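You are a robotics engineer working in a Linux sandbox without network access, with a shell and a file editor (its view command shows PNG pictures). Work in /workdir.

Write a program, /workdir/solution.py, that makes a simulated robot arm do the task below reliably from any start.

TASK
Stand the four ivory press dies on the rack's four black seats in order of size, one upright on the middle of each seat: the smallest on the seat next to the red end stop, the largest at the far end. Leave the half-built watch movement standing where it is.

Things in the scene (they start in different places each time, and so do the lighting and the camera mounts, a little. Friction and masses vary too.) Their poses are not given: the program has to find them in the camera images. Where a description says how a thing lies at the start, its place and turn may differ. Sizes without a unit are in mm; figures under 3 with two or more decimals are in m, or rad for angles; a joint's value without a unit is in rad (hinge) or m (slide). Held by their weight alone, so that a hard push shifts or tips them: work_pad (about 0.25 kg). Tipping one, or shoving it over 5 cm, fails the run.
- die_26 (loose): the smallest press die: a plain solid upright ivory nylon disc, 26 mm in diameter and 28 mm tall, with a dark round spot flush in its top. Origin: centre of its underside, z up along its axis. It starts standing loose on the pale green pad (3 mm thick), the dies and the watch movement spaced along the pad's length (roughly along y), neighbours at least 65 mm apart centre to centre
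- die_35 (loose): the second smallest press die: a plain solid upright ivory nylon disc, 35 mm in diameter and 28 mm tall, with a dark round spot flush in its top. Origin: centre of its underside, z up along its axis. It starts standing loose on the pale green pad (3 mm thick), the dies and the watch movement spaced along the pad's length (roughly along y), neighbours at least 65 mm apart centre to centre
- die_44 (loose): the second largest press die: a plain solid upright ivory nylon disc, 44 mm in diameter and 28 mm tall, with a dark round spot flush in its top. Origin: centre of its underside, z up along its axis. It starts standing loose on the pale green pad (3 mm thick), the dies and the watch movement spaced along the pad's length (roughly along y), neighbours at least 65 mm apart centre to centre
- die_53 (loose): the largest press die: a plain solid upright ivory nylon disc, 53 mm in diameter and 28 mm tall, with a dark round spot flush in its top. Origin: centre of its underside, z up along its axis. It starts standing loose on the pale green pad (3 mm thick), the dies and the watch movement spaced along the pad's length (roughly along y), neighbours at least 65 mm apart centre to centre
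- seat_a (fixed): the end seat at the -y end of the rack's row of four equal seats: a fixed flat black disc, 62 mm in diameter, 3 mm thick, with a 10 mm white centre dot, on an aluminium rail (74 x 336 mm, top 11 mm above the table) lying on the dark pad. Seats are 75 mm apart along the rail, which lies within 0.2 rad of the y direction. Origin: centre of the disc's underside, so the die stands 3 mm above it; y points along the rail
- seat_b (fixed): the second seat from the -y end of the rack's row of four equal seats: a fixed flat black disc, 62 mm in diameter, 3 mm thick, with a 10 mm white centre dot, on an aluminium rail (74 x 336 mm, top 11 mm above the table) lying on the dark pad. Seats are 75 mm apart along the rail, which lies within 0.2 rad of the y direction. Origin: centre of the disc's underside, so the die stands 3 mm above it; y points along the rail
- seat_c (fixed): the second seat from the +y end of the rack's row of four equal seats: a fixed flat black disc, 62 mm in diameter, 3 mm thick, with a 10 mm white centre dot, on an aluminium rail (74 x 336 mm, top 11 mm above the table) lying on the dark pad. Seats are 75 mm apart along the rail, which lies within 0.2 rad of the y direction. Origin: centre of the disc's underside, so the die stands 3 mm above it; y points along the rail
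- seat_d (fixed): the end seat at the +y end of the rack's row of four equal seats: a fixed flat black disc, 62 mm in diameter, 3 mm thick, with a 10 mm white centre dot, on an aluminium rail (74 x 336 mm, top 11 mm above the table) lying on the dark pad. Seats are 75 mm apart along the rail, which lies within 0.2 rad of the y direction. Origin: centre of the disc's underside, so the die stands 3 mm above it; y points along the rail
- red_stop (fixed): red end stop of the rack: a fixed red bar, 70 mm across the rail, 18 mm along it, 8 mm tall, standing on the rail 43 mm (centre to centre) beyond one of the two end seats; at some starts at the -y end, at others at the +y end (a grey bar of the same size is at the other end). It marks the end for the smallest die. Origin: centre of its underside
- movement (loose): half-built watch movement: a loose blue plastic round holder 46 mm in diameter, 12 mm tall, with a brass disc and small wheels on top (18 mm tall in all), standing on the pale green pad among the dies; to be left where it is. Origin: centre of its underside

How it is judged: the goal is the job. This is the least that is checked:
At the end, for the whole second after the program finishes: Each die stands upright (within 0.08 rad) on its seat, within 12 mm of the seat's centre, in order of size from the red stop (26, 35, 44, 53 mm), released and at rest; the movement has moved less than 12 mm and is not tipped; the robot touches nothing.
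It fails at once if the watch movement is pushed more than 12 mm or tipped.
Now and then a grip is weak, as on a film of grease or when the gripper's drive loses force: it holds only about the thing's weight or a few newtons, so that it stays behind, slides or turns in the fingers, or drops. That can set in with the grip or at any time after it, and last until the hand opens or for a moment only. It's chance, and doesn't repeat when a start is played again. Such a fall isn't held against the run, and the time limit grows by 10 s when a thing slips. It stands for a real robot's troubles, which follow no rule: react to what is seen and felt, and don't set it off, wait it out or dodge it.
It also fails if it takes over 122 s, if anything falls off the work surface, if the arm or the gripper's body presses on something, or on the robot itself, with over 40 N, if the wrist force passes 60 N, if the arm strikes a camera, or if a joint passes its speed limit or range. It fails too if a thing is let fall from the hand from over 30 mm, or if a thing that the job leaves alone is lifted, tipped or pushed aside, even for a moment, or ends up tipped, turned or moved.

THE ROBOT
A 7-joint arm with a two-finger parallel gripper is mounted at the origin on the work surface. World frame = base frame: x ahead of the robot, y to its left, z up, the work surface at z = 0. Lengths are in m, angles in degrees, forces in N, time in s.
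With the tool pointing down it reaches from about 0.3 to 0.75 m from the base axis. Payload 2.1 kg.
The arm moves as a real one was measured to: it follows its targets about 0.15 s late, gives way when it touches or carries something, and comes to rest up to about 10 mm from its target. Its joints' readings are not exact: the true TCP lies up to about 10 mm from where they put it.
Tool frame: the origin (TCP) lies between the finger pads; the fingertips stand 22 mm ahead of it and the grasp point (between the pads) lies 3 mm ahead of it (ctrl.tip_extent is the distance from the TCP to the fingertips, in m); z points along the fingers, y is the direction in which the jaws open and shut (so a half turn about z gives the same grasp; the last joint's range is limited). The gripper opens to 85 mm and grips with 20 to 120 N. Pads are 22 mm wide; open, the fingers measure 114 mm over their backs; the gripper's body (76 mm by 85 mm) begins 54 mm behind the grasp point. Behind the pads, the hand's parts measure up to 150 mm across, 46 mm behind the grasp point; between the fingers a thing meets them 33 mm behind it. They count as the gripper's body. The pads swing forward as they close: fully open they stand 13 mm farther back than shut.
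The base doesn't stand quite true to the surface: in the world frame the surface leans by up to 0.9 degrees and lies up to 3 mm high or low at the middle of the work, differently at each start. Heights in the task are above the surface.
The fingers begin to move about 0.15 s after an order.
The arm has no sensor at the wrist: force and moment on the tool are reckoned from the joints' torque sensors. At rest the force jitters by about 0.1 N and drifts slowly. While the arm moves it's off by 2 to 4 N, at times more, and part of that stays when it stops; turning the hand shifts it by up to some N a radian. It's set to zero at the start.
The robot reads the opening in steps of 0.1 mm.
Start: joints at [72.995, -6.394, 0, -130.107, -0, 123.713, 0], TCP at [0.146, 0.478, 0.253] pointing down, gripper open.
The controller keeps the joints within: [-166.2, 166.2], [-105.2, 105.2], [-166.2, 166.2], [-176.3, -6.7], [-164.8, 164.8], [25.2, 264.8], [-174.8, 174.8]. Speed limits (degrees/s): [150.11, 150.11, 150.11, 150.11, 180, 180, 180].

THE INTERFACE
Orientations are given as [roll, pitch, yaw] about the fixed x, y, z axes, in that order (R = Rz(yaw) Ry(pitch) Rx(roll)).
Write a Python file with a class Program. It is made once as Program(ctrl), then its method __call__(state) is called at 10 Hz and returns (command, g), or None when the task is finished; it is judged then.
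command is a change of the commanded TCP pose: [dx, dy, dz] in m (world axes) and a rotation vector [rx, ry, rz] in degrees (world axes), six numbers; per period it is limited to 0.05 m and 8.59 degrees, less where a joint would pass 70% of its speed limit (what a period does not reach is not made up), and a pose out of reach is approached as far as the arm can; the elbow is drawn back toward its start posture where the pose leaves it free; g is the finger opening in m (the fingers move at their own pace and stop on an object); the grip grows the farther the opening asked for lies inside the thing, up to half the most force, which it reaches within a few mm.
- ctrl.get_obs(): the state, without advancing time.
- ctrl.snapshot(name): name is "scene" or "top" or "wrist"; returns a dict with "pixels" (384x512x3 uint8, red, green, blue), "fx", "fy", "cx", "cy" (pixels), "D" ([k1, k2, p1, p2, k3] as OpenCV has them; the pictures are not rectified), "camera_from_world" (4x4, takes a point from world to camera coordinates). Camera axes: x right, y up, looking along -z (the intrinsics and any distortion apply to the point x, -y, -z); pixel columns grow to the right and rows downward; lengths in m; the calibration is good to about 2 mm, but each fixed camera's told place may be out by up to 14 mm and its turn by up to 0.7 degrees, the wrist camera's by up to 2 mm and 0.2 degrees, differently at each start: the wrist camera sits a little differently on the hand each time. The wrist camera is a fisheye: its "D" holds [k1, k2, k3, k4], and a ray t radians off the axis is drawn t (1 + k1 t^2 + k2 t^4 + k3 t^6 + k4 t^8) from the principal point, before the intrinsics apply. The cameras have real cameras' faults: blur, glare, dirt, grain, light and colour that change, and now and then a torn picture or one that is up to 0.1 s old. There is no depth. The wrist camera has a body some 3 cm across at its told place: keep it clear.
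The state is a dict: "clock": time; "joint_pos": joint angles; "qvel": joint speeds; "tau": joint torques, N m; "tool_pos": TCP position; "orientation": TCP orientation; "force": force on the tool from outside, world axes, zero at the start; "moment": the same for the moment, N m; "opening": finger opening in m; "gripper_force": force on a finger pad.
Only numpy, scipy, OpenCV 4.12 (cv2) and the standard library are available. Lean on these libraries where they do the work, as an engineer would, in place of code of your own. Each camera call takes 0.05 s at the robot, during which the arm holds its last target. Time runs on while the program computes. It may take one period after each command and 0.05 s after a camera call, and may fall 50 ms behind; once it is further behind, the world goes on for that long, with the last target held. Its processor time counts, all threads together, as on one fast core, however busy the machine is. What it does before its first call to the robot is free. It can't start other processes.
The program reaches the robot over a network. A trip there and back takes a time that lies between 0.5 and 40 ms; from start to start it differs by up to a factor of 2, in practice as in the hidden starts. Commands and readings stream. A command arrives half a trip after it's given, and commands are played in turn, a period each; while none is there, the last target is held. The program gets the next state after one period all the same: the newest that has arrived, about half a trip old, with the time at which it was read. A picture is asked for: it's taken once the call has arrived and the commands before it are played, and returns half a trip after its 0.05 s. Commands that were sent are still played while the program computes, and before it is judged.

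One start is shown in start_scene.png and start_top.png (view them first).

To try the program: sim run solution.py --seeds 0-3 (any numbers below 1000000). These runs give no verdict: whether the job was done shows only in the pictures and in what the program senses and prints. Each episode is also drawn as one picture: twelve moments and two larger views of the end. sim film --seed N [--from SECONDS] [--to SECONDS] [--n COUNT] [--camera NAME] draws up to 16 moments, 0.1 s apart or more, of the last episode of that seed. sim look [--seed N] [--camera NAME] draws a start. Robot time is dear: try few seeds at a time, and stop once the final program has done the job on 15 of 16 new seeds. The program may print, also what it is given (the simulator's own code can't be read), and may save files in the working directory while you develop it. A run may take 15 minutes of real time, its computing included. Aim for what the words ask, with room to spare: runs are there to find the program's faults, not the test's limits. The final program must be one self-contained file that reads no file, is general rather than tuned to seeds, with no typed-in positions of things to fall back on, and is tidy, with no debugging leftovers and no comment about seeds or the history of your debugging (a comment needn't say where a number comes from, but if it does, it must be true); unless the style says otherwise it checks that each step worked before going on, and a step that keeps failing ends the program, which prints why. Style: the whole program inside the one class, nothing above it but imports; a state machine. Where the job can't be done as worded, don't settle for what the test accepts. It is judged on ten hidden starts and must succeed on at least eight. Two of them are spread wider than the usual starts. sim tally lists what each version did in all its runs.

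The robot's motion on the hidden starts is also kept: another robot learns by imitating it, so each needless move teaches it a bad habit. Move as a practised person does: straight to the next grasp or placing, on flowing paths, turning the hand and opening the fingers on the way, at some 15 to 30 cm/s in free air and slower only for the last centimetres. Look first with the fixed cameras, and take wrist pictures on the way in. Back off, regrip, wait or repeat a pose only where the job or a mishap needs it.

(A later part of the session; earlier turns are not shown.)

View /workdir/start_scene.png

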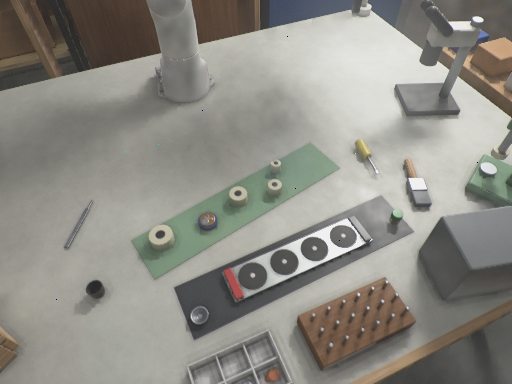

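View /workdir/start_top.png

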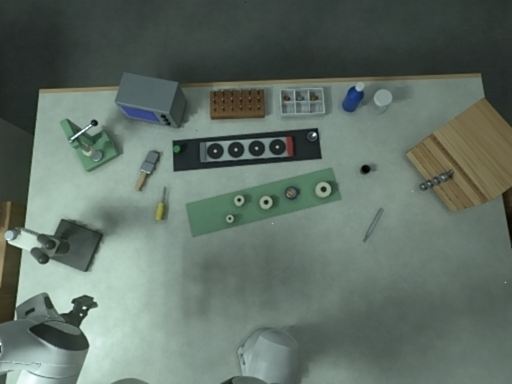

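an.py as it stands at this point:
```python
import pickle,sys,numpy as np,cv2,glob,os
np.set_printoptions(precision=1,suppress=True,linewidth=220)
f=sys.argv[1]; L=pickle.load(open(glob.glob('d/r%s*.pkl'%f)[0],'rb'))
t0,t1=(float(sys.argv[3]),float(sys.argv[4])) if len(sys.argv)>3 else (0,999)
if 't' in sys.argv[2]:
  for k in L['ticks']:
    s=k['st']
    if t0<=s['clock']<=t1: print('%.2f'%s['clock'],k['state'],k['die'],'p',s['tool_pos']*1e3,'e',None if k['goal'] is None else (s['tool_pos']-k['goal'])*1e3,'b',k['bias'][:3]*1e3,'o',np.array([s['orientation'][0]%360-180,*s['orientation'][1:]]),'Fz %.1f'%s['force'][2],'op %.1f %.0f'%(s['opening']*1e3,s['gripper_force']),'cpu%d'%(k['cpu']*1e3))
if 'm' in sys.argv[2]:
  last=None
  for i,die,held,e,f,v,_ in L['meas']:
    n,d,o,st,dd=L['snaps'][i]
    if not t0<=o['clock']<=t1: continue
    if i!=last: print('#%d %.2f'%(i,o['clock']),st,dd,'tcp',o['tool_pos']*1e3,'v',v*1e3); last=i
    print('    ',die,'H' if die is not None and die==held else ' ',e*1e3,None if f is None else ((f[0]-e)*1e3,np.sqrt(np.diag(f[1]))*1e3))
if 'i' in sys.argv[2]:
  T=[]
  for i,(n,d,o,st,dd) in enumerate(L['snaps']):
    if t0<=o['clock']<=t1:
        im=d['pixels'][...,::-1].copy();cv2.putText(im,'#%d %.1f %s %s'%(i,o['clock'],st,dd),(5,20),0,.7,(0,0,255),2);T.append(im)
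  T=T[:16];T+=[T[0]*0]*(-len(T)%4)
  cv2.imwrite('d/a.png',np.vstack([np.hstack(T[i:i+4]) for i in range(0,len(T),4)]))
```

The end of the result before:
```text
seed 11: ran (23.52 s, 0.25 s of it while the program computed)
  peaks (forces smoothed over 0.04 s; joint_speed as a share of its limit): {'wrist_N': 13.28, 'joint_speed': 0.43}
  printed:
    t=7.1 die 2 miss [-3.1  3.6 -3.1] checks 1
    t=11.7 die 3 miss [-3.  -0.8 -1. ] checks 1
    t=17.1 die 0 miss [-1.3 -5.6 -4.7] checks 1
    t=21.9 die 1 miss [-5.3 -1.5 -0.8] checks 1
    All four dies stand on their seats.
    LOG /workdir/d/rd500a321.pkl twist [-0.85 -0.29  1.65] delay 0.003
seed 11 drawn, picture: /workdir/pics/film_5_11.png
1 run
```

```bash
cd /workdir; python3 an.py d500 t 0 13; python3 an.py d500 mi 0 40 | sed 's/array//g'
```

View /workdir/d/a.png

```text
0.00 reach 2 p [146.1 477.6 253. ] e [-179.9  183.6  221.5] b [0. 0. 0.] o [ 0.  0. 73.] Fz 0.0 op 85.4 0 cpu255
0.47 reach 2 p [146.1 477.6 253. ] e [-179.9  183.6  221.5] b [-0.  0.  0.] o [ 0.  0. 73.] Fz 0.1 op 85.4 0 cpu1
0.57 reach 2 p [146.1 477.6 253. ] e [-179.9  183.6  221.5] b [-0.  0.  0.] o [ 0.  0. 73.] Fz 0.1 op 85.4 0 cpu1
0.67 reach 2 p [146.7 476.5 252. ] e [-179.3  182.5  220.5] b [-0.2  0.1  0.1] o [ 0.   0.2 72.9] Fz 0.7 op 85.4 0 cpu1
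0.77 reach 2 p [150.7 472.2 247.5] e [-175.3  178.2  216. ] b [-0.6  0.3 -0. ] o [ 0.1  0.4 72.9] Fz 1.7 op 85.4 0 cpu1
0.87 reach 2 p [159.9 464.8 238.4] e [-166.1  170.8  206.9] b [-0.6  0.7 -0.6] o [ 0.2  0.5 73.2] Fz 3.8 op 85.4 0 cpu1
0.97 reach 2 p [173.7 453.3 225.2] e [-152.3  159.3  193.7] b [-0.   1.2 -2. ] o [ 0.2  0.5 74.3] Fz 1.4 op 85.4 0 cpu1
1.07 reach 2 p [190.  438.4 210. ] e [-136.   144.4  178.5] b [ 0.9  1.6 -3.8] o [ 0.2  0.5 76.2] Fz 0.4 op 85.4 0 cpu1
1.17 reach 2 p [206.1 422.4 195.6] e [-119.9  128.4  164.1] b [ 2.   1.7 -5.9] o [ 0.2  0.4 78.8] Fz 1.1 op 82.0 0 cpu1
1.27 reach 2 p [220.8 406.7 183.4] e [-105.2  112.7  151.9] b [ 2.9  1.8 -7.5] o [ 0.2  0.2 82.1] Fz 0.3 op 70.3 0 cpu1
1.37 reach 2 p [234.3 391.4 172.7] e [-91.7  97.4 141.2] b [ 3.3  2.  -8.6] o [ 0.1  0.  85.9] Fz -0.3 op 70.0 0 cpu5
1.53 reach 2 p [256.6 363.9 155.4] e [-89.8  63.1 124.8] b [ 2.8  2.1 -8.3] o [-0.1 -0.5 92.5] Fz -0.4 op 70.0 0 cpu46
1.63 reach 2 p [265.9 352.3 148.3] e [-80.6  51.5 117.7] b [ 2.7  1.3 -8.2] o [-0.3 -0.9 96.1] Fz 2.5 op 70.0 0 cpu1
1.73 reach 2 p [282.3 340.1 140.3] e [-64.2  39.3 109.7] b [ 1.1  1.8 -6. ] o [-0.8 -1.2 99.8] Fz 1.8 op 70.0 0 cpu4
1.89 reach 2 p [317.5 318.4 119.1] e [-29.3  20.3  91.9] b [ 0.1  1.5 -2.9] o [ -1.4  -1.2 104.2] Fz 1.5 op 70.0 0 cpu39
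1.99 reach 2 p [329.5 310.1 103.7] e [-17.3  12.   76.5] b [ 0.9  0.2 -2.9] o [ -1.2  -0.9 105.8] Fz 2.4 op 70.0 0 cpu4
2.16 reach 2 p [343.2 298.7  76. ] e [-2.7  1.1 48.6] b [ 0.6 -0.3 -2.3] o [ -1.   -0.3 107.5] Fz 0.2 op 70.0 0 cpu33
2.26 reach 2 p [347.6 295.3  64.1] e [ 1.7 -2.3 36.7] b [ 1.4 -1.4 -3.5] o [ -0.8   0.2 107.9] Fz 1.9 op 70.0 0 cpu1
2.36 reach 2 p [347.8 295.   55.3] e [ 1.9 -2.5 27.9] b [ 1.6 -2.  -3.5] o [ -0.6   0.5 108.1] Fz 1.3 op 70.0 0 cpu1
2.46 reach 2 p [345.8 296.4  48.9] e [-0.1 -1.1 21.5] b [ 1.3 -2.  -3. ] o [ -0.3   0.6 108.2] Fz 3.3 op 70.0 0 cpu1
2.56 reach 2 p [344.3 298.2  44.9] e [-1.6  0.7 17.5] b [ 0.9 -1.8 -2.2] o [ -0.1   0.6 108.3] Fz 1.9 op 70.0 0 cpu1
2.66 grip 2 p [344.1 298.9  41.5] e [-1.9  1.3 14.1] b [ 0.5 -1.5 -0.9] o [  0.    0.5 108.2] Fz 1.4 op 70.0 0 cpu2
2.76 grip 2 p [344.4 298.3  37.7] e [-1.5  0.7 10.3] b [ 0.2 -1.4  0.3] o [  0.1   0.5 108. ] Fz 1.0 op 70.0 0 cpu1
2.86 grip 2 p [344.7 297.3  33.7] e [-1.2 -0.3  6.3] b [-0.  -1.5  1.3] o [  0.3   0.4 107.9] Fz 2.2 op 66.5 0 cpu1
2.96 grip 2 p [344.1 296.   30.3] e [-1.8 -1.6  3. ] b [-0.4 -2.   1.7] o [  0.6   0.5 107.8] Fz 1.8 op 52.1 0 cpu1
3.06 carry 2 p [344.5 296.4  30.1] e [-281.4  246.   -15.6] b [-0.7 -2.2  2.2] o [  0.6   0.5 107.7] Fz 1.5 op 40.9 61 cpu1
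3.16 carry 2 p [344.6 296.8  29.9] e [-281.3  246.5  -15.8] b [-0.9 -2.3  2.7] o [  0.6   0.4 107.7] Fz -0.0 op 40.9 61 cpu1
3.26 carry 2 p [344.5 296.9  29.6] e [-281.4  246.6  -16.1] b [-1.3 -2.4  2.5] o [  0.7   0.3 107.7] Fz 0.5 op 41.8 31 cpu1
3.36 carry 2 p [344.5 297.1  30.6] e [-281.4  246.8  -15.1] b [-1.5 -2.5  0.4] o [  0.7   0.3 107.7] Fz -2.2 op 42.1 18 cpu1
3.46 carry 2 p [344.1 298.3  37.6] e [-281.8  247.9   -8.2] b [-2.1 -2.1 -2.9] o [  1.1   0.2 107.8] Fz -2.1 op 42.1 17 cpu1
3.56 carry 2 p [346.9 299.4  53.4] e [-279.   249.     7.7] b [-2.7 -0.7 -5. ] o [  1.2  -0.1 108.1] Fz -0.6 op 42.1 17 cpu1
3.66 carry 2 p [355.1 295.9  72.9] e [-270.8  245.5   27.2] b [-2.8  1.1 -5. ] o [  0.8  -0.4 108. ] Fz 0.5 op 42.1 17 cpu1
3.76 carry 2 p [368.5 285.2  89.6] e [-257.4  234.8   43.9] b [-2.6  2.5 -3.4] o [  0.3  -0.6 107.9] Fz 0.9 op 42.1 17 cpu1
3.86 carry 2 p [385.7 267.9  98.9] e [-240.2  217.5   53.2] b [-2.4  3.2 -1.4] o [ -0.1  -0.7 107.6] Fz 2.8 op 42.1 17 cpu1
3.96 carry 2 p [404.4 246.6 101.2] e [-221.5  196.2   55.5] b [-2.2  2.7  0.3] o [ -0.5  -0.7 107.3] Fz 2.4 op 42.1 17 cpu2
4.06 carry 2 p [422.  225.6 100.3] e [-203.8  175.2   54.6] b [-2.3  1.3  1.6] o [ -0.6  -0.4 107.2] Fz 0.3 op 42.1 17 cpu1
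4.16 carry 2 p [440.3 207.9  98.2] e [-185.6  157.6   52.5] b [-2.5  0.1  2.5] o [ -0.8   0.  107.3] Fz 0.1 op 42.1 17 cpu1
4.26 carry 2 p [459.3 192.8  96. ] e [-166.6  142.5   50.3] b [-2.5 -0.7  2.9] o [ -0.9   0.4 107.5] Fz 0.6 op 42.1 17 cpu1
4.36 carry 2 p [478.6 178.4  94.2] e [-147.3  128.1   48.5] b [-2.4 -0.9  3. ] o [ -0.9   0.6 107.6] Fz -0.5 op 42.1 17 cpu1
4.46 carry 2 p [498.  163.3  93.2] e [-127.8  113.    47.5] b [-2.1 -1.   3. ] o [ -0.7   0.7 107.6] Fz 1.4 op 42.1 17 cpu1
4.56 carry 2 p [517.3 147.1  92.8] e [-108.6   96.7   47.1] b [-1.8 -1.   2.9] o [ -0.6   0.8 107.7] Fz -0.9 op 42.1 17 cpu5
4.72 carry 2 p [549.5 118.2  93.2] e [-75.2  73.1  45.3] b [-1.8 -0.9  3. ] o [ -0.2   0.9 107.7] Fz -0.1 op 42.1 17 cpu66
4.83 carry 2 p [563.5 105.9  92.4] e [-61.2  60.7  44.4] b [-0.8 -1.7  2.8] o [  0.    0.9 107.9] Fz 0.1 op 42.1 17 cpu1
4.92 carry 2 p [579.7  91.   92.5] e [-45.1  45.9  44.5] b [-1.1 -1.1  2.7] o [  0.1   1.  107.9] Fz 0.7 op 42.1 17 cpu4
5.09 carry 2 p [602.6  63.2  90. ] e [-22.7  18.3  45.4] b [-1.2 -1.9  2.6] o [  0.3   0.9 107.7] Fz 0.6 op 42.1 17 cpu64
5.19 carry 2 p [610.3  56.2  85.8] e [-15.1  11.3  41.2] b [-0.7 -2.9  1.9] o [  0.3   0.7 107.7] Fz 0.9 op 42.1 17 cpu1
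5.29 carry 2 p [617.5  52.2  80. ] e [-7.8  7.3 35.5] b [-1.  -2.3  1.6] o [  0.3   0.5 107.8] Fz 0.4 op 42.1 17 cpu1
5.39 carry 2 p [622.4  48.5  72.3] e [-2.9  3.6 27.8] b [-1.2 -1.8  1.4] o [  0.4   0.2 107.7] Fz 1.9 op 42.1 17 cpu1
5.49 carry 2 p [624.5  46.   63.5] e [-0.8  1.1 19. ] b [-1.2 -1.8  0.9] o [  0.5   0.1 107.6] Fz 0.5 op 42.1 17 cpu1
5.59 carry 2 p [624.3  44.9  55.4] e [-1.   0.1 10.9] b [-1.5 -1.9 -0. ] o [  0.6  -0.  107.5] Fz 0.4 op 42.1 17 cpu1
5.69 carry 2 p [624.   45.3  50. ] e [-1.3  0.4  5.5] b [-1.8 -1.7 -0.7] o [  0.5  -0.2 107.5] Fz -0.1 op 42.1 17 cpu1
5.79 carry 2 p [624.1  46.1  47.3] e [-1.2  1.3  2.7] b [-2.  -1.4 -1. ] o [  0.4  -0.3 107.5] Fz 1.4 op 42.1 17 cpu1
5.89 carry 2 p [624.2  46.7  46.1] e [-1.2  1.8  1.6] b [-2.3 -1.  -0.7] o [  0.4  -0.5 107.4] Fz 1.2 op 42.1 17 cpu1
5.99 carry 2 p [624.1  46.8  45.5] e [-1.2  1.9  1. ] b [-2.3 -1.  -0.7] o [  0.3  -0.7 107.4] Fz 2.0 op 42.1 17 cpu1
6.09 carry 2 p [624.2  46.8  44.5] e [-1.1  1.9 -0. ] b [-2.3 -1.  -0.7] o [  0.3  -0.8 107.3] Fz 3.3 op 42.1 17 cpu1
6.19 carry 2 p [624.4  46.9  43.7] e [-0.9  2.  -0.8] b [-2.3 -1.  -0.7] o [  0.2  -0.9 107.2] Fz 4.0 op 42.1 17 cpu1
6.29 release 2 p [624.4  47.   42.4] e [-0.9  2.1 -2.2] b [-2.3 -1.  -0.7] o [  0.1  -1.1 107.2] Fz 4.4 op 42.2 17 cpu2
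6.39 release 2 p [625.1  47.2  41.9] e [-0.2  2.3 -2.6] b [-2.3 -1.  -0.7] o [ -0.   -1.2 107.2] Fz 8.2 op 41.0 61 cpu1
6.49 reach 3 p [625.4  47.1  42.1] e [123.3  29.5  12. ] b [-2.3 -1.  -0.7] o [ -0.   -1.1 107.4] Fz 1.3 op 44.6 0 cpu2
6.59 reach 3 p [625.4  47.1  41.9] e [123.2  29.5  11.9] b [-2.2 -0.3 -0.8] o [  0.   -1.  107.6] Fz 1.9 op 59.2 0 cpu1
6.69 reach 3 p [625.8  47.2  42.3] e [123.7  29.5  12.3] b [-2.1  0.2 -1.5] o [ -0.   -1.  107.8] Fz 0.3 op 69.9 0 cpu1
6.79 reach 3 p [627.1  46.7  46.4] e [124.9  29.   16.4] b [-1.6  0.5 -3.1] o [ -0.   -0.8 107.9] Fz -1.9 op 70.0 0 cpu1
6.89 reach 3 p [627.5  46.2  58.3] e [125.3  28.6  28.2] b [-0.9  0.7 -4.4] o [  0.1  -0.7 108. ] Fz -1.7 op 70.0 0 cpu4
7.06 reach 3 p [623.5  44.1  85.1] e [121.2  27.3  56.4] b [ 0.8  0.9 -3.3] o [  0.2  -0.7 108.1] Fz 1.6 op 70.0 0 cpu48
7.16 reach 3 p [616.   41.3  92.9] e [113.7  24.5  64.2] b [ 1.6  0.7 -1.4] o [  0.2  -0.6 108.1] Fz 2.1 op 70.0 0 cpu1
7.26 reach 3 p [600.5  36.5  95.6] e [98.2 19.7 66.8] b [ 2.7  0.2 -1.3] o [  0.7  -0.6 108.1] Fz 2.3 op 70.0 0 cpu1
7.36 reach 3 p [578.7  30.   94.5] e [76.4 13.3 65.8] b [ 3.9 -0.5 -1.9] o [  0.8  -0.5 108. ] Fz 0.3 op 73.5 0 cpu4
7.52 reach 3 p [536.8  20.2  87.3] e [34.4  3.6 60.6] b [ 4.5 -1.4 -3.3] o [  0.6  -0.3 107.7] Fz -1.1 op 78.9 0 cpu47
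7.62 reach 3 p [518.5  18.   83.9] e [16.1  1.4 57.2] b [ 2.1 -2.2 -4.2] o [  0.1  -0.2 107.6] Fz 1.9 op 78.9 0 cpu4
7.78 reach 3 p [497.6  17.2  69.1] e [-5.6  0.2 42.8] b [ 0.7 -2.  -4.4] o [ -0.5  -0.  107.6] Fz -0.0 op 78.9 0 cpu45
7.88 reach 3 p [494.7  18.1  63.3] e [-8.5  1.1 37. ] b [-1.2 -1.6 -4.5] o [ -0.8   0.1 107.7] Fz 0.5 op 78.9 0 cpu1
7.98 reach 3 p [496.7  19.   57.8] e [-6.5  2.1 31.6] b [-2.2 -1.1 -3.1] o [ -1.    0.2 107.8] Fz 1.8 op 78.9 0 cpu1
8.08 reach 3 p [500.   19.3  51.8] e [-3.2  2.3 25.5] b [-2.5 -0.6 -1.7] o [ -0.9   0.3 107.9] Fz 1.8 op 78.9 0 cpu1
8.18 reach 3 p [502.6  18.7  45.4] e [-0.5  1.7 19.1] b [-2.4 -0.3 -0.5] o [ -0.6   0.3 107.9] Fz 1.5 op 78.9 0 cpu1
8.28 grip 3 p [503.6  17.7  38.7] e [ 0.5  0.7 12.5] b [-2.2 -0.2  0.3] o [ -0.3   0.3 107.8] Fz 2.9 op 78.9 0 cpu1
8.38 grip 3 p [503.6  17.   32.8] e [0.5 0.  6.6] b [-2.1 -0.3  0.8] o [ -0.    0.2 107.7] Fz 1.3 op 78.9 0 cpu1
8.48 grip 3 p [503.1  16.8  28.5] e [-0.1 -0.2  2.3] b [-2.2 -0.4  0.9] o [  0.2   0.2 107.7] Fz 0.2 op 75.5 0 cpu1
8.58 grip 3 p [502.4  16.9  26.6] e [-0.8 -0.1  0.4] b [-2.4 -0.4  0.9] o [  0.4   0.1 107.7] Fz 0.1 op 61.6 0 cpu1
8.68 carry 3 p [503.4  17.1  27.6] e [-157.4   36.8  -14.6] b [-2.3 -0.3  1.3] o [  0.2   0.1 107.7] Fz 0.8 op 50.1 63 cpu2
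8.78 carry 3 p [503.8  17.2  27.6] e [-157.    36.9  -14.6] b [-2.1 -0.3  1.6] o [  0.2   0.1 107.7] Fz -0.9 op 50.1 63 cpu1
8.88 carry 3 p [503.6  17.3  27.2] e [-157.2   36.9  -15. ] b [-2.  -0.2  1. ] o [  0.2   0.  107.7] Fz -0.4 op 50.1 63 cpu1
8.98 carry 3 p [503.   17.4  28.3] e [-157.8   37.   -14. ] b [-2.2 -0.1 -1.2] o [  0.4  -0.1 107.7] Fz -1.8 op 50.1 63 cpu1
9.08 carry 3 p [503.6  18.2  36.9] e [-157.2   37.8   -5.4] b [-2.2  0.3 -4.2] o [  0.6  -0.3 107.6] Fz -2.1 op 50.1 64 cpu1
9.18 carry 3 p [509.6  18.9  55.4] e [-151.2   38.6   13.2] b [-1.5  1.  -5.3] o [  0.4  -0.5 107.6] Fz -1.2 op 50.1 64 cpu1
9.28 carry 3 p [520.3  17.3  77.2] e [-140.5   36.9   34.9] b [-0.6  1.8 -3.7] o [ -0.   -0.5 107.5] Fz -0.5 op 50.1 64 cpu1
9.38 carry 3 p [534.4  12.9  94.2] e [-126.4   32.6   52. ] b [-0.3  2.2 -0.7] o [ -0.3  -0.5 107.2] Fz 0.9 op 50.1 64 cpu4
9.55 carry 3 p [568.3   2.  107.8] e [-92.4  22.1  68.9] b [-1.7  2.4  3.5] o [ -0.6  -0.3 106.8] Fz 1.6 op 50.1 64 cpu47
9.65 carry 3 p [586.8  -3.4 103.2] e [-73.9  16.7  64.3] b [-1.   1.9  5.5] o [ -0.4  -0.2 106.7] Fz 2.1 op 50.1 64 cpu1
9.75 carry 3 p [608.9  -8.8  94.2] e [-51.8  11.3  55.2] b [-1.4  1.8  5.8] o [ -0.5   0.1 106.8] Fz 1.6 op 50.1 64 cpu4
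9.92 carry 3 p [638.6 -16.1  74.5] e [-22.8   4.2  35.3] b [-1.4  1.5  3.5] o [ -0.3   0.3 107. ] Fz -0.3 op 50.1 64 cpu37
10.02 carry 3 p [648.7 -17.9  66.3] e [-12.7   2.4  27.2] b [-0.3  1.2  0.5] o [ -0.2   0.3 107.1] Fz 1.0 op 50.1 64 cpu1
10.12 carry 3 p [657.9 -19.3  61.9] e [-3.5  1.  22.7] b [ 0.1  1.2 -1.1] o [ -0.5   0.4 107.2] Fz 0.3 op 50.1 64 cpu1
10.22 carry 3 p [663.  -20.6  58.6] e [ 1.6 -0.3 19.4] b [ 0.7  1.  -1.8] o [ -0.6   0.5 107.2] Fz 2.3 op 50.1 64 cpu1
10.32 carry 3 p [662.9 -21.   54.9] e [ 1.5 -0.7 15.8] b [ 0.9  0.8 -2. ] o [ -0.4   0.4 107.1] Fz 0.1 op 50.1 64 cpu1
10.42 carry 3 p [661.2 -20.7  51. ] e [-0.1 -0.4 11.9] b [ 0.7  0.8 -1.9] o [ -0.1   0.2 107.1] Fz -1.1 op 50.1 64 cpu1
10.52 carry 3 p [659.6 -20.1  47.2] e [-1.8  0.2  8.1] b [ 0.2  0.9 -1.6] o [  0.2   0.  107.1] Fz 0.0 op 50.1 64 cpu1
10.62 carry 3 p [658.2 -19.7  43.7] e [-3.2  0.6  4.5] b [-0.5  1.  -1.3] o [  0.4  -0.1 107.1] Fz -1.0 op 50.1 64 cpu1
10.72 carry 3 p [657.2 -19.6  41. ] e [-4.2  0.6  1.9] b [-1.5  1.2 -1. ] o [  0.6  -0.2 107.1] Fz -0.6 op 50.1 64 cpu1
10.82 carry 3 p [657.4 -19.6  40.8] e [-4.   0.6  1.7] b [-1.5  1.2 -1. ] o [  0.6  -0.2 107.1] Fz 0.5 op 50.1 64 cpu1
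10.92 carry 3 p [657.8 -19.7  40.7] e [-3.6  0.6  1.5] b [-1.5  1.2 -1. ] o [  0.5  -0.3 107.1] Fz 2.8 op 50.1 64 cpu1
11.02 release 3 p [658.2 -19.7  40.5] e [-3.2  0.6  1.4] b [-1.5  1.2 -1. ] o [  0.4  -0.3 107.1] Fz 5.5 op 50.1 64 cpu2
11.12 release 3 p [658.4 -19.6  40.5] e [-2.9  0.6  1.3] b [-1.5  1.2 -1. ] o [  0.3  -0.3 107.1] Fz 6.8 op 50.1 64 cpu1
11.22 reach 0 p [658.9 -19.7  40.8] e [98.9 77.6 10. ] b [-1.5  1.2 -1. ] o [  0.3  -0.3 107.1] Fz 0.6 op 53.7 0 cpu2
11.32 reach 0 p [659.4 -19.6  41.2] e [99.4 77.7 10.4] b [-2.1  1.4 -0.8] o [  0.2  -0.3 107.1] Fz 1.0 op 67.9 0 cpu1
11.42 reach 0 p [660.4 -19.5  42.1] e [100.4  77.8  11.3] b [-2.2  1.6 -1.1] o [  0.1  -0.2 107.2] Fz -0.5 op 78.8 0 cpu1
11.52 reach 0 p [662.2 -19.7  46. ] e [102.2  77.7  15.2] b [-1.8  1.7 -2.4] o [  0.1  -0.2 107.3] Fz -1.3 op 78.9 0 cpu4
11.68 reach 0 p [663.2 -21.1  67.8] e [105.4  74.9  36. ] b [-1.   1.7 -3.1] o [  0.3  -0.2 107.4] Fz 0.8 op 78.9 0 cpu28
11.78 reach 0 p [661.8 -23.5  81. ] e [104.   72.5  49.2] b [-0.1  1.5 -1.5] o [  0.3  -0.2 107.5] Fz 2.4 op 78.9 0 cpu1
11.88 reach 0 p [657.3 -29.6  90.6] e [99.5 66.5 58.8] b [ 1.5  1.2 -0.8] o [  0.1  -0.2 107.7] Fz -0.8 op 78.9 0 cpu1
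11.98 reach 0 p [645.2 -39.9  96.8] e [87.4 56.1 65. ] b [ 3.1  0.7 -0.6] o [  0.4  -0.4 107.7] Fz 2.6 op 78.9 0 cpu1
12.08 reach 0 p [627.  -54.   98.8] e [69.2 42.1 67. ] b [ 4.5  0.  -0.7] o [  0.5  -0.5 107.7] Fz 2.8 op 75.5 0 cpu4
12.24 reach 0 p [590.5 -78.3  93.8] e [33.1 17.6 65. ] b [ 5.4 -0.6 -1.7] o [  0.3  -0.5 107.7] Fz 1.0 op 53.2 0 cpu43
12.34 reach 0 p [573.8 -86.4  89.4] e [16.3  9.6 60.7] b [ 3.5 -1.9 -2.7] o [ -0.   -0.4 107.8] Fz 2.3 op 51.9 0 cpu4
12.51 reach 0 p [553.7 -93.5  71.8] e [-4.7  1.3 44.8] b [ 2.1 -1.3 -3.4] o [ -0.3  -0.1 107.9] Fz -0.5 op 51.9 0 cpu27
12.61 reach 0 p [549.8 -94.1  64.5] e [-8.5  0.7 37.5] b [ 0.1 -1.  -4.3] o [ -0.5   0.  107.9] Fz 1.0 op 51.9 0 cpu1
12.71 reach 0 p [550.9 -93.8  58. ] e [-7.5  1.1 31.1] b [-1.1 -0.7 -3.5] o [ -0.7   0.2 108. ] Fz 0.3 op 51.9 0 cpu2
12.81 reach 0 p [553.2 -93.2  51.5] e [-5.1  1.7 24.5] b [-1.9 -0.2 -2.6] o [ -0.6   0.2 108.1] Fz 1.2 op 51.9 0 cpu1
12.91 reach 0 p [555.7 -93.1  45.7] e [-2.6  1.7 18.7] b [-2.2  0.1 -1.7] o [ -0.5   0.1 108.1] Fz 0.7 op 51.9 0 cpu1
#2 1.43 reach 2 tcp [243.5 380.6 165.6] v [ 137.9 -161.4 -105.6]
     2   [326. 294.  31.] (([24.2,  7.7, -1.7]), ([1.8, 1.1, 3.7]))
     1   [410. 122.  31.] (([ 38.5,  -1.5, -13.2]), ([3.1, 3.1, 4.1]))
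     None   [533.5 182.4  14. ] None
#3 1.79 reach 2 tcp [296.2 332.6 134.4] v [ 238.  -128.8 -101.6]
     2   [348.  302.4  29.7] (([ 0.9, -2.5, -5.5]), ([1. , 1.1, 3.3]))
     1   [441.9 125.5  24.6] None
     None   [559.2 192.   11.1] None
#4 2.06 reach 2 tcp [335.4 305.9  92.8] v [  88.4  -64.2 -163.4]
     2   [347.4 298.8  26.5] (([-1.2, -0.4,  0.9]), ([0.9, 1.2, 2.7]))
     1   [441.2 122.3  23. ] None
     None   [558.7 189.7   9.7] (([-3.1,  0.2,  7.2]), ([2.8, 1.4, 3. ]))
#5 4.62 carry 2 tcp [530.4 135.4  93. ] v [ 197.3 -174.2    2.8]
     2 H [520.3 144.9  89.6] (([-3. ,  2.1,  0.7]), ([0.8, 1.1, 1.8]))
     None   [590.5 118.9  14.7] (([ 1.2, -3.6,  1.2]), ([1. , 1. , 2.9]))
     None   [629.   54.5  14.6] (([ 0.6, -5. ,  2.3]), ([1.4, 1. , 3. ]))
     3   [510.3  17.8  27.8] (([-1.4, -3.3,  2.3]), ([1. , 1.2, 2.6]))
     None   [552.  183.3  14.8] (([ 0.6, -6.6,  9.5]), ([1. , 2.5, 5.1]))
#6 4.99 carry 2 tcp [590.   78.9  92.2] v [ 155.6 -181.7   -4.1]
     2 H [581.3  91.2  90.4] (([-1.9, -0.9,  0.9]), ([0.8, 1.1, 1.8]))
     None   [625.7  49.5  17.7] (([ 1.5, -2.2, -0.4]), ([0.8, 0.9, 2.8]))
     None   [663.9 -15.1  17.3] None
     None   [587.5 114.1  18.2] (([  2. ,   2.3, -17.7]), ([1.2, 2.9, 7.1]))
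     3   [505.3  13.8  30.3] (([ 0.3, -0.2, -0.4]), ([1.7, 0.9, 2.5]))
#7 6.96 reach 3 tcp [627.2  45.7  69.6] v [ -4.2  -6.9 170.8]
     2   [623.5  49.8  42. ] (([-1.8,  0.2, -1.6]), ([0.9, 1.1, 1.9]))
     3   [503.2  13.6  31. ] (([-1.4, -0.3, -3.9]), ([2.3, 1. , 2.1]))
     None   [662.5 -17.   16. ] (([ 0.5, -1.7,  1.1]), ([0.7, 0.7, 2.2]))
     0   [567.1 -95.3  29.4] (([-5.7, -5.2,  0.5]), ([1.8, 1.5, 2.4]))
#8 7.42 reach 3 tcp [563.4  26.   92.2] v [-261.7  -68.7  -39.6]
     3   [502.4  14.4  29.3] (([-0.3,  0.3, -4. ]), ([1.8, 1.1, 2.7]))
     None   [662.  -16.9  16.2] None
     0   [561.1 -98.7  30.8] None
     2   [620.8  51.4  41. ] None
#9 7.68 reach 3 tcp [508.4  17.4  79.2] v [-151.1   -9.7  -70.6]
     3   [502.3  16.2  27.4] (([2. , 0.4, 0.3]), ([1. , 1.1, 2.4]))
     0   [561.1 -96.9  29.5] (([ 2.9,  0.1, -4.2]), ([0.7, 1. , 2.8]))
     None   [662.1 -15.1  15.1] (([-0.6, -0.6,  1.3]), ([1.7, 1. , 2.6]))
     2   [620.8  53.2  39.8] (([ 2.2, -0.3,  1.3]), ([1.2, 1.6, 2.3]))
#10 9.45 carry 3 tcp [546.4   8.9 102.3] v [180.3 -60.2 121. ]
     3 H [537.1  12.   96. ] (([-2.1, -0.7,  4. ]), ([0.8, 1.1, 1.7]))
     0   [563.2 -97.   28.3] (([ 1.6, -0.8, -2.2]), ([0.8, 1. , 3. ]))
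     None   [662.6 -16.   14.6] (([-0.4, -1. ,  2.5]), ([1.5, 1. , 2.8]))
     2   [622.7  52.4  40.4] (([-0.6, -0.8,  0.8]), ([1.1, 1.7, 2.5]))
     None   [586.9 113.5  14.3] None
#11 9.82 carry 3 tcp [622.4 -12.2  86.2] v [ 202.7  -51.  -118.6]
     3 H [612.4  -9.6  95.4] (([-2. , -0.9,  0.5]), ([0.8, 1. , 1.7]))
     None   [661.9 -18.7  14. ] (([-0.1, -0.6,  2.1]), ([0.9, 1.1, 2.7]))
     0   [563.4 -99.5  26.7] (([-0.6,  1. ,  3. ]), ([1.6, 0.9, 3. ]))
     2   [621.7  49.8  39.4] None
     None   [586.2 110.9  13.6] None
#12 11.58 reach 0 tcp [663.1 -20.   52.7] v [ 12.6  -5.4 100.6]
     3   [658.3 -20.   44.5] (([-2.1, -0.2, -1.8]), ([0.8, 1. , 1.7]))
     0   [ 562.5 -100.5   28.4] (([-3.3,  1.6,  0.9]), ([2.3, 0.8, 2.2]))
#13 12.14 reach 0 tcp [614.1 -63.3  97.8] v [-222.1 -159.3  -16.7]
     0   [558.5 -98.6  29.4] (([-2.3,  0.9, -8.1]), ([1.9, 1. , 3.1]))
     3   [654.9 -19.8  42.6] None
     2   [617.6  49.8  40.8] None
#14 12.41 reach 0 tcp [564.5 -89.8  83.7] v [-139.7  -52.2  -86.8]
     0   [557.5 -97.   26.1] (([ 1.1,  2.4, -4.2]), ([1.2, 1.2, 2.9]))
     3   [654.3 -18.2  40.4] (([ 2.1,  0.8, -0.8]), ([1.4, 2.7, 3.6]))
     2   [616.7  51.6  38.5] None
#15 14.57 carry 0 tcp [552.2  50.4  92.5] v [-12.1 238.4   2.5]
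     0 H [553.1  37.3  88.5] (([-3.5,  1.5,  0.5]), ([0.9, 1.3, 2.2]))
     3   [659.4 -16.1  40.2] None
     2   [621.6  54.   38.3] None
     None   [586.6 114.8  12.3] (([ 2.5, -2.6, -1.7]), ([1.1, 4. , 6. ]))
     None   [548.8 179.7  11.9] None
#16 14.94 carry 0 tcp [552.1 128.   96.5] v [ 20.  239.3   1.3]
     0 H [550.9 116.9  93.8] (([-2.7, -1.2,  0.7]), ([0.9, 1.3, 2.2]))
     2   [625.2  53.5  38.4] None
     None   [591.1 114.2  12. ] None
     3   [662.8 -16.4  40.4] None
     None   [553.3 179.1  11.6] None
#17 17.01 reach 1 tcp [557.1 177.5  46.9] v [ 5.8 -1.6 95.9]
     0   [554.7 177.5  35.2] (([-1.5, -2.4,  3.1]), ([0.9, 1.1, 2. ]))
     1   [436.  114.5  20.7] (([-12.6,   5.2,   1.9]), ([2.5, 0.9, 2.1]))
     None   [592.8 113.7  12.6] (([-0.6,  2.2,  2.8]), ([0.6, 0.6, 2. ]))
     2   [626.9  53.   39. ] (([-1.3, -0.6,  6.8]), ([0.7, 1.1, 1.9]))
#18 17.27 reach 1 tcp [552.2 174.3  81.6] v [-55.2 -24.  106.5]
     1   [425.7 118.8  23.4] (([-0.5,  0. , -0.8]), ([2.5, 1. , 2.6]))
     None   [591.9 115.3  14.5] (([ 0.3, -0.4,  0.6]), ([0.7, 0.7, 2.5]))
     2   [625.6  51.9  44.2] (([-0.2, -0.4,  1.9]), ([0.8, 1.1, 2.1]))
     0   [553.1 174.9  36.9] (([ 0.4, -0.3, -0.4]), ([0.9, 1.2, 2.5]))
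#19 17.63 reach 1 tcp [477.2 145.4  93.1] v [-292.7 -114.8  -35.5]
     1   [424.3 120.1  22.7] (([ 2.1,  1.2, -1.5]), ([1.8, 1. , 2.9]))
     None   [590.7 116.4  14.3] None
     0   [552.1 176.   36.4] None
     2   [624.2  52.8  44.6] None
#20 17.90 reach 1 tcp [427.4 125.5  78.7] v [-114.2  -47.4  -81. ]
     1   [424.3 122.4  21.7] (([4. , 1.9, 1.8]), ([1. , 1.2, 2.6]))
     None   [590.8 118.6  13.6] (([-1.4, -0.4,  2.7]), ([1.8, 1.2, 2.7]))
     0   [552.2 178.2  35.7] (([ 2.1, -0.7,  5.2]), ([1.6, 2. , 2.7]))
     2   [624.3  55.1  43.9] (([-1.5,  0.2,  2. ]), ([2.2, 0.9, 2.3]))
#21 19.67 carry 1 tcp [471.7 121.1 103.8] v [194.  -24.4 127.8]
     1 H [461.8 122.2  96. ] (([-2.3, -0.8,  4.9]), ([0.8, 1.2, 1.9]))
     None   [590.9 117.6  14.1] (([-0.8, -0.8,  2.3]), ([1.5, 1.2, 2.9]))
     2   [624.5  54.   44.1] None
     0   [554.4 177.1  38.7] (([ 0.1,  0.7, -2.7]), ([1.3, 2.1, 3.1]))
     3   [662.7 -14.1  44.3] None
#22 20.03 carry 1 tcp [550.2 115.7  90.9] v [ 212.3  -13.5 -122.3]
     1 H [539.7 116.5  99.7] (([-2. , -1. ,  0.7]), ([0.8, 1.1, 1.9]))
     2   [624.2  51.5  42.9] (([-0.3, -0.1,  2.6]), ([1. , 0.7, 2.6]))
     None   [590.7 115.1  13.4] (([ 0.4, -0.5,  1.2]), ([0.9, 1.2, 2.9]))
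     3   [662.4 -16.6  43.2] (([-0.7,  0. ,  3.9]), ([1.4, 1.2, 2.4]))
     0   [554.  174.6  36.9] None
#23 21.79 withdraw 1 tcp [590.1 115.   47.4] v [16.6  3.7 96.9]
     1   [586.8 114.   41.3] (([-2. , -1. ,  0.4]), ([0.8, 1. , 1.8]))
     2   [623.8  50.7  44.6] (([ 0.4,  0.2, -1.1]), ([0.5, 0.5, 1.7]))
     3   [661.7 -17.5  46.1] (([-1.9,  0.8,  2.7]), ([0.9, 1.3, 2.6]))
     0   [553.8 173.7  38.2] None
```

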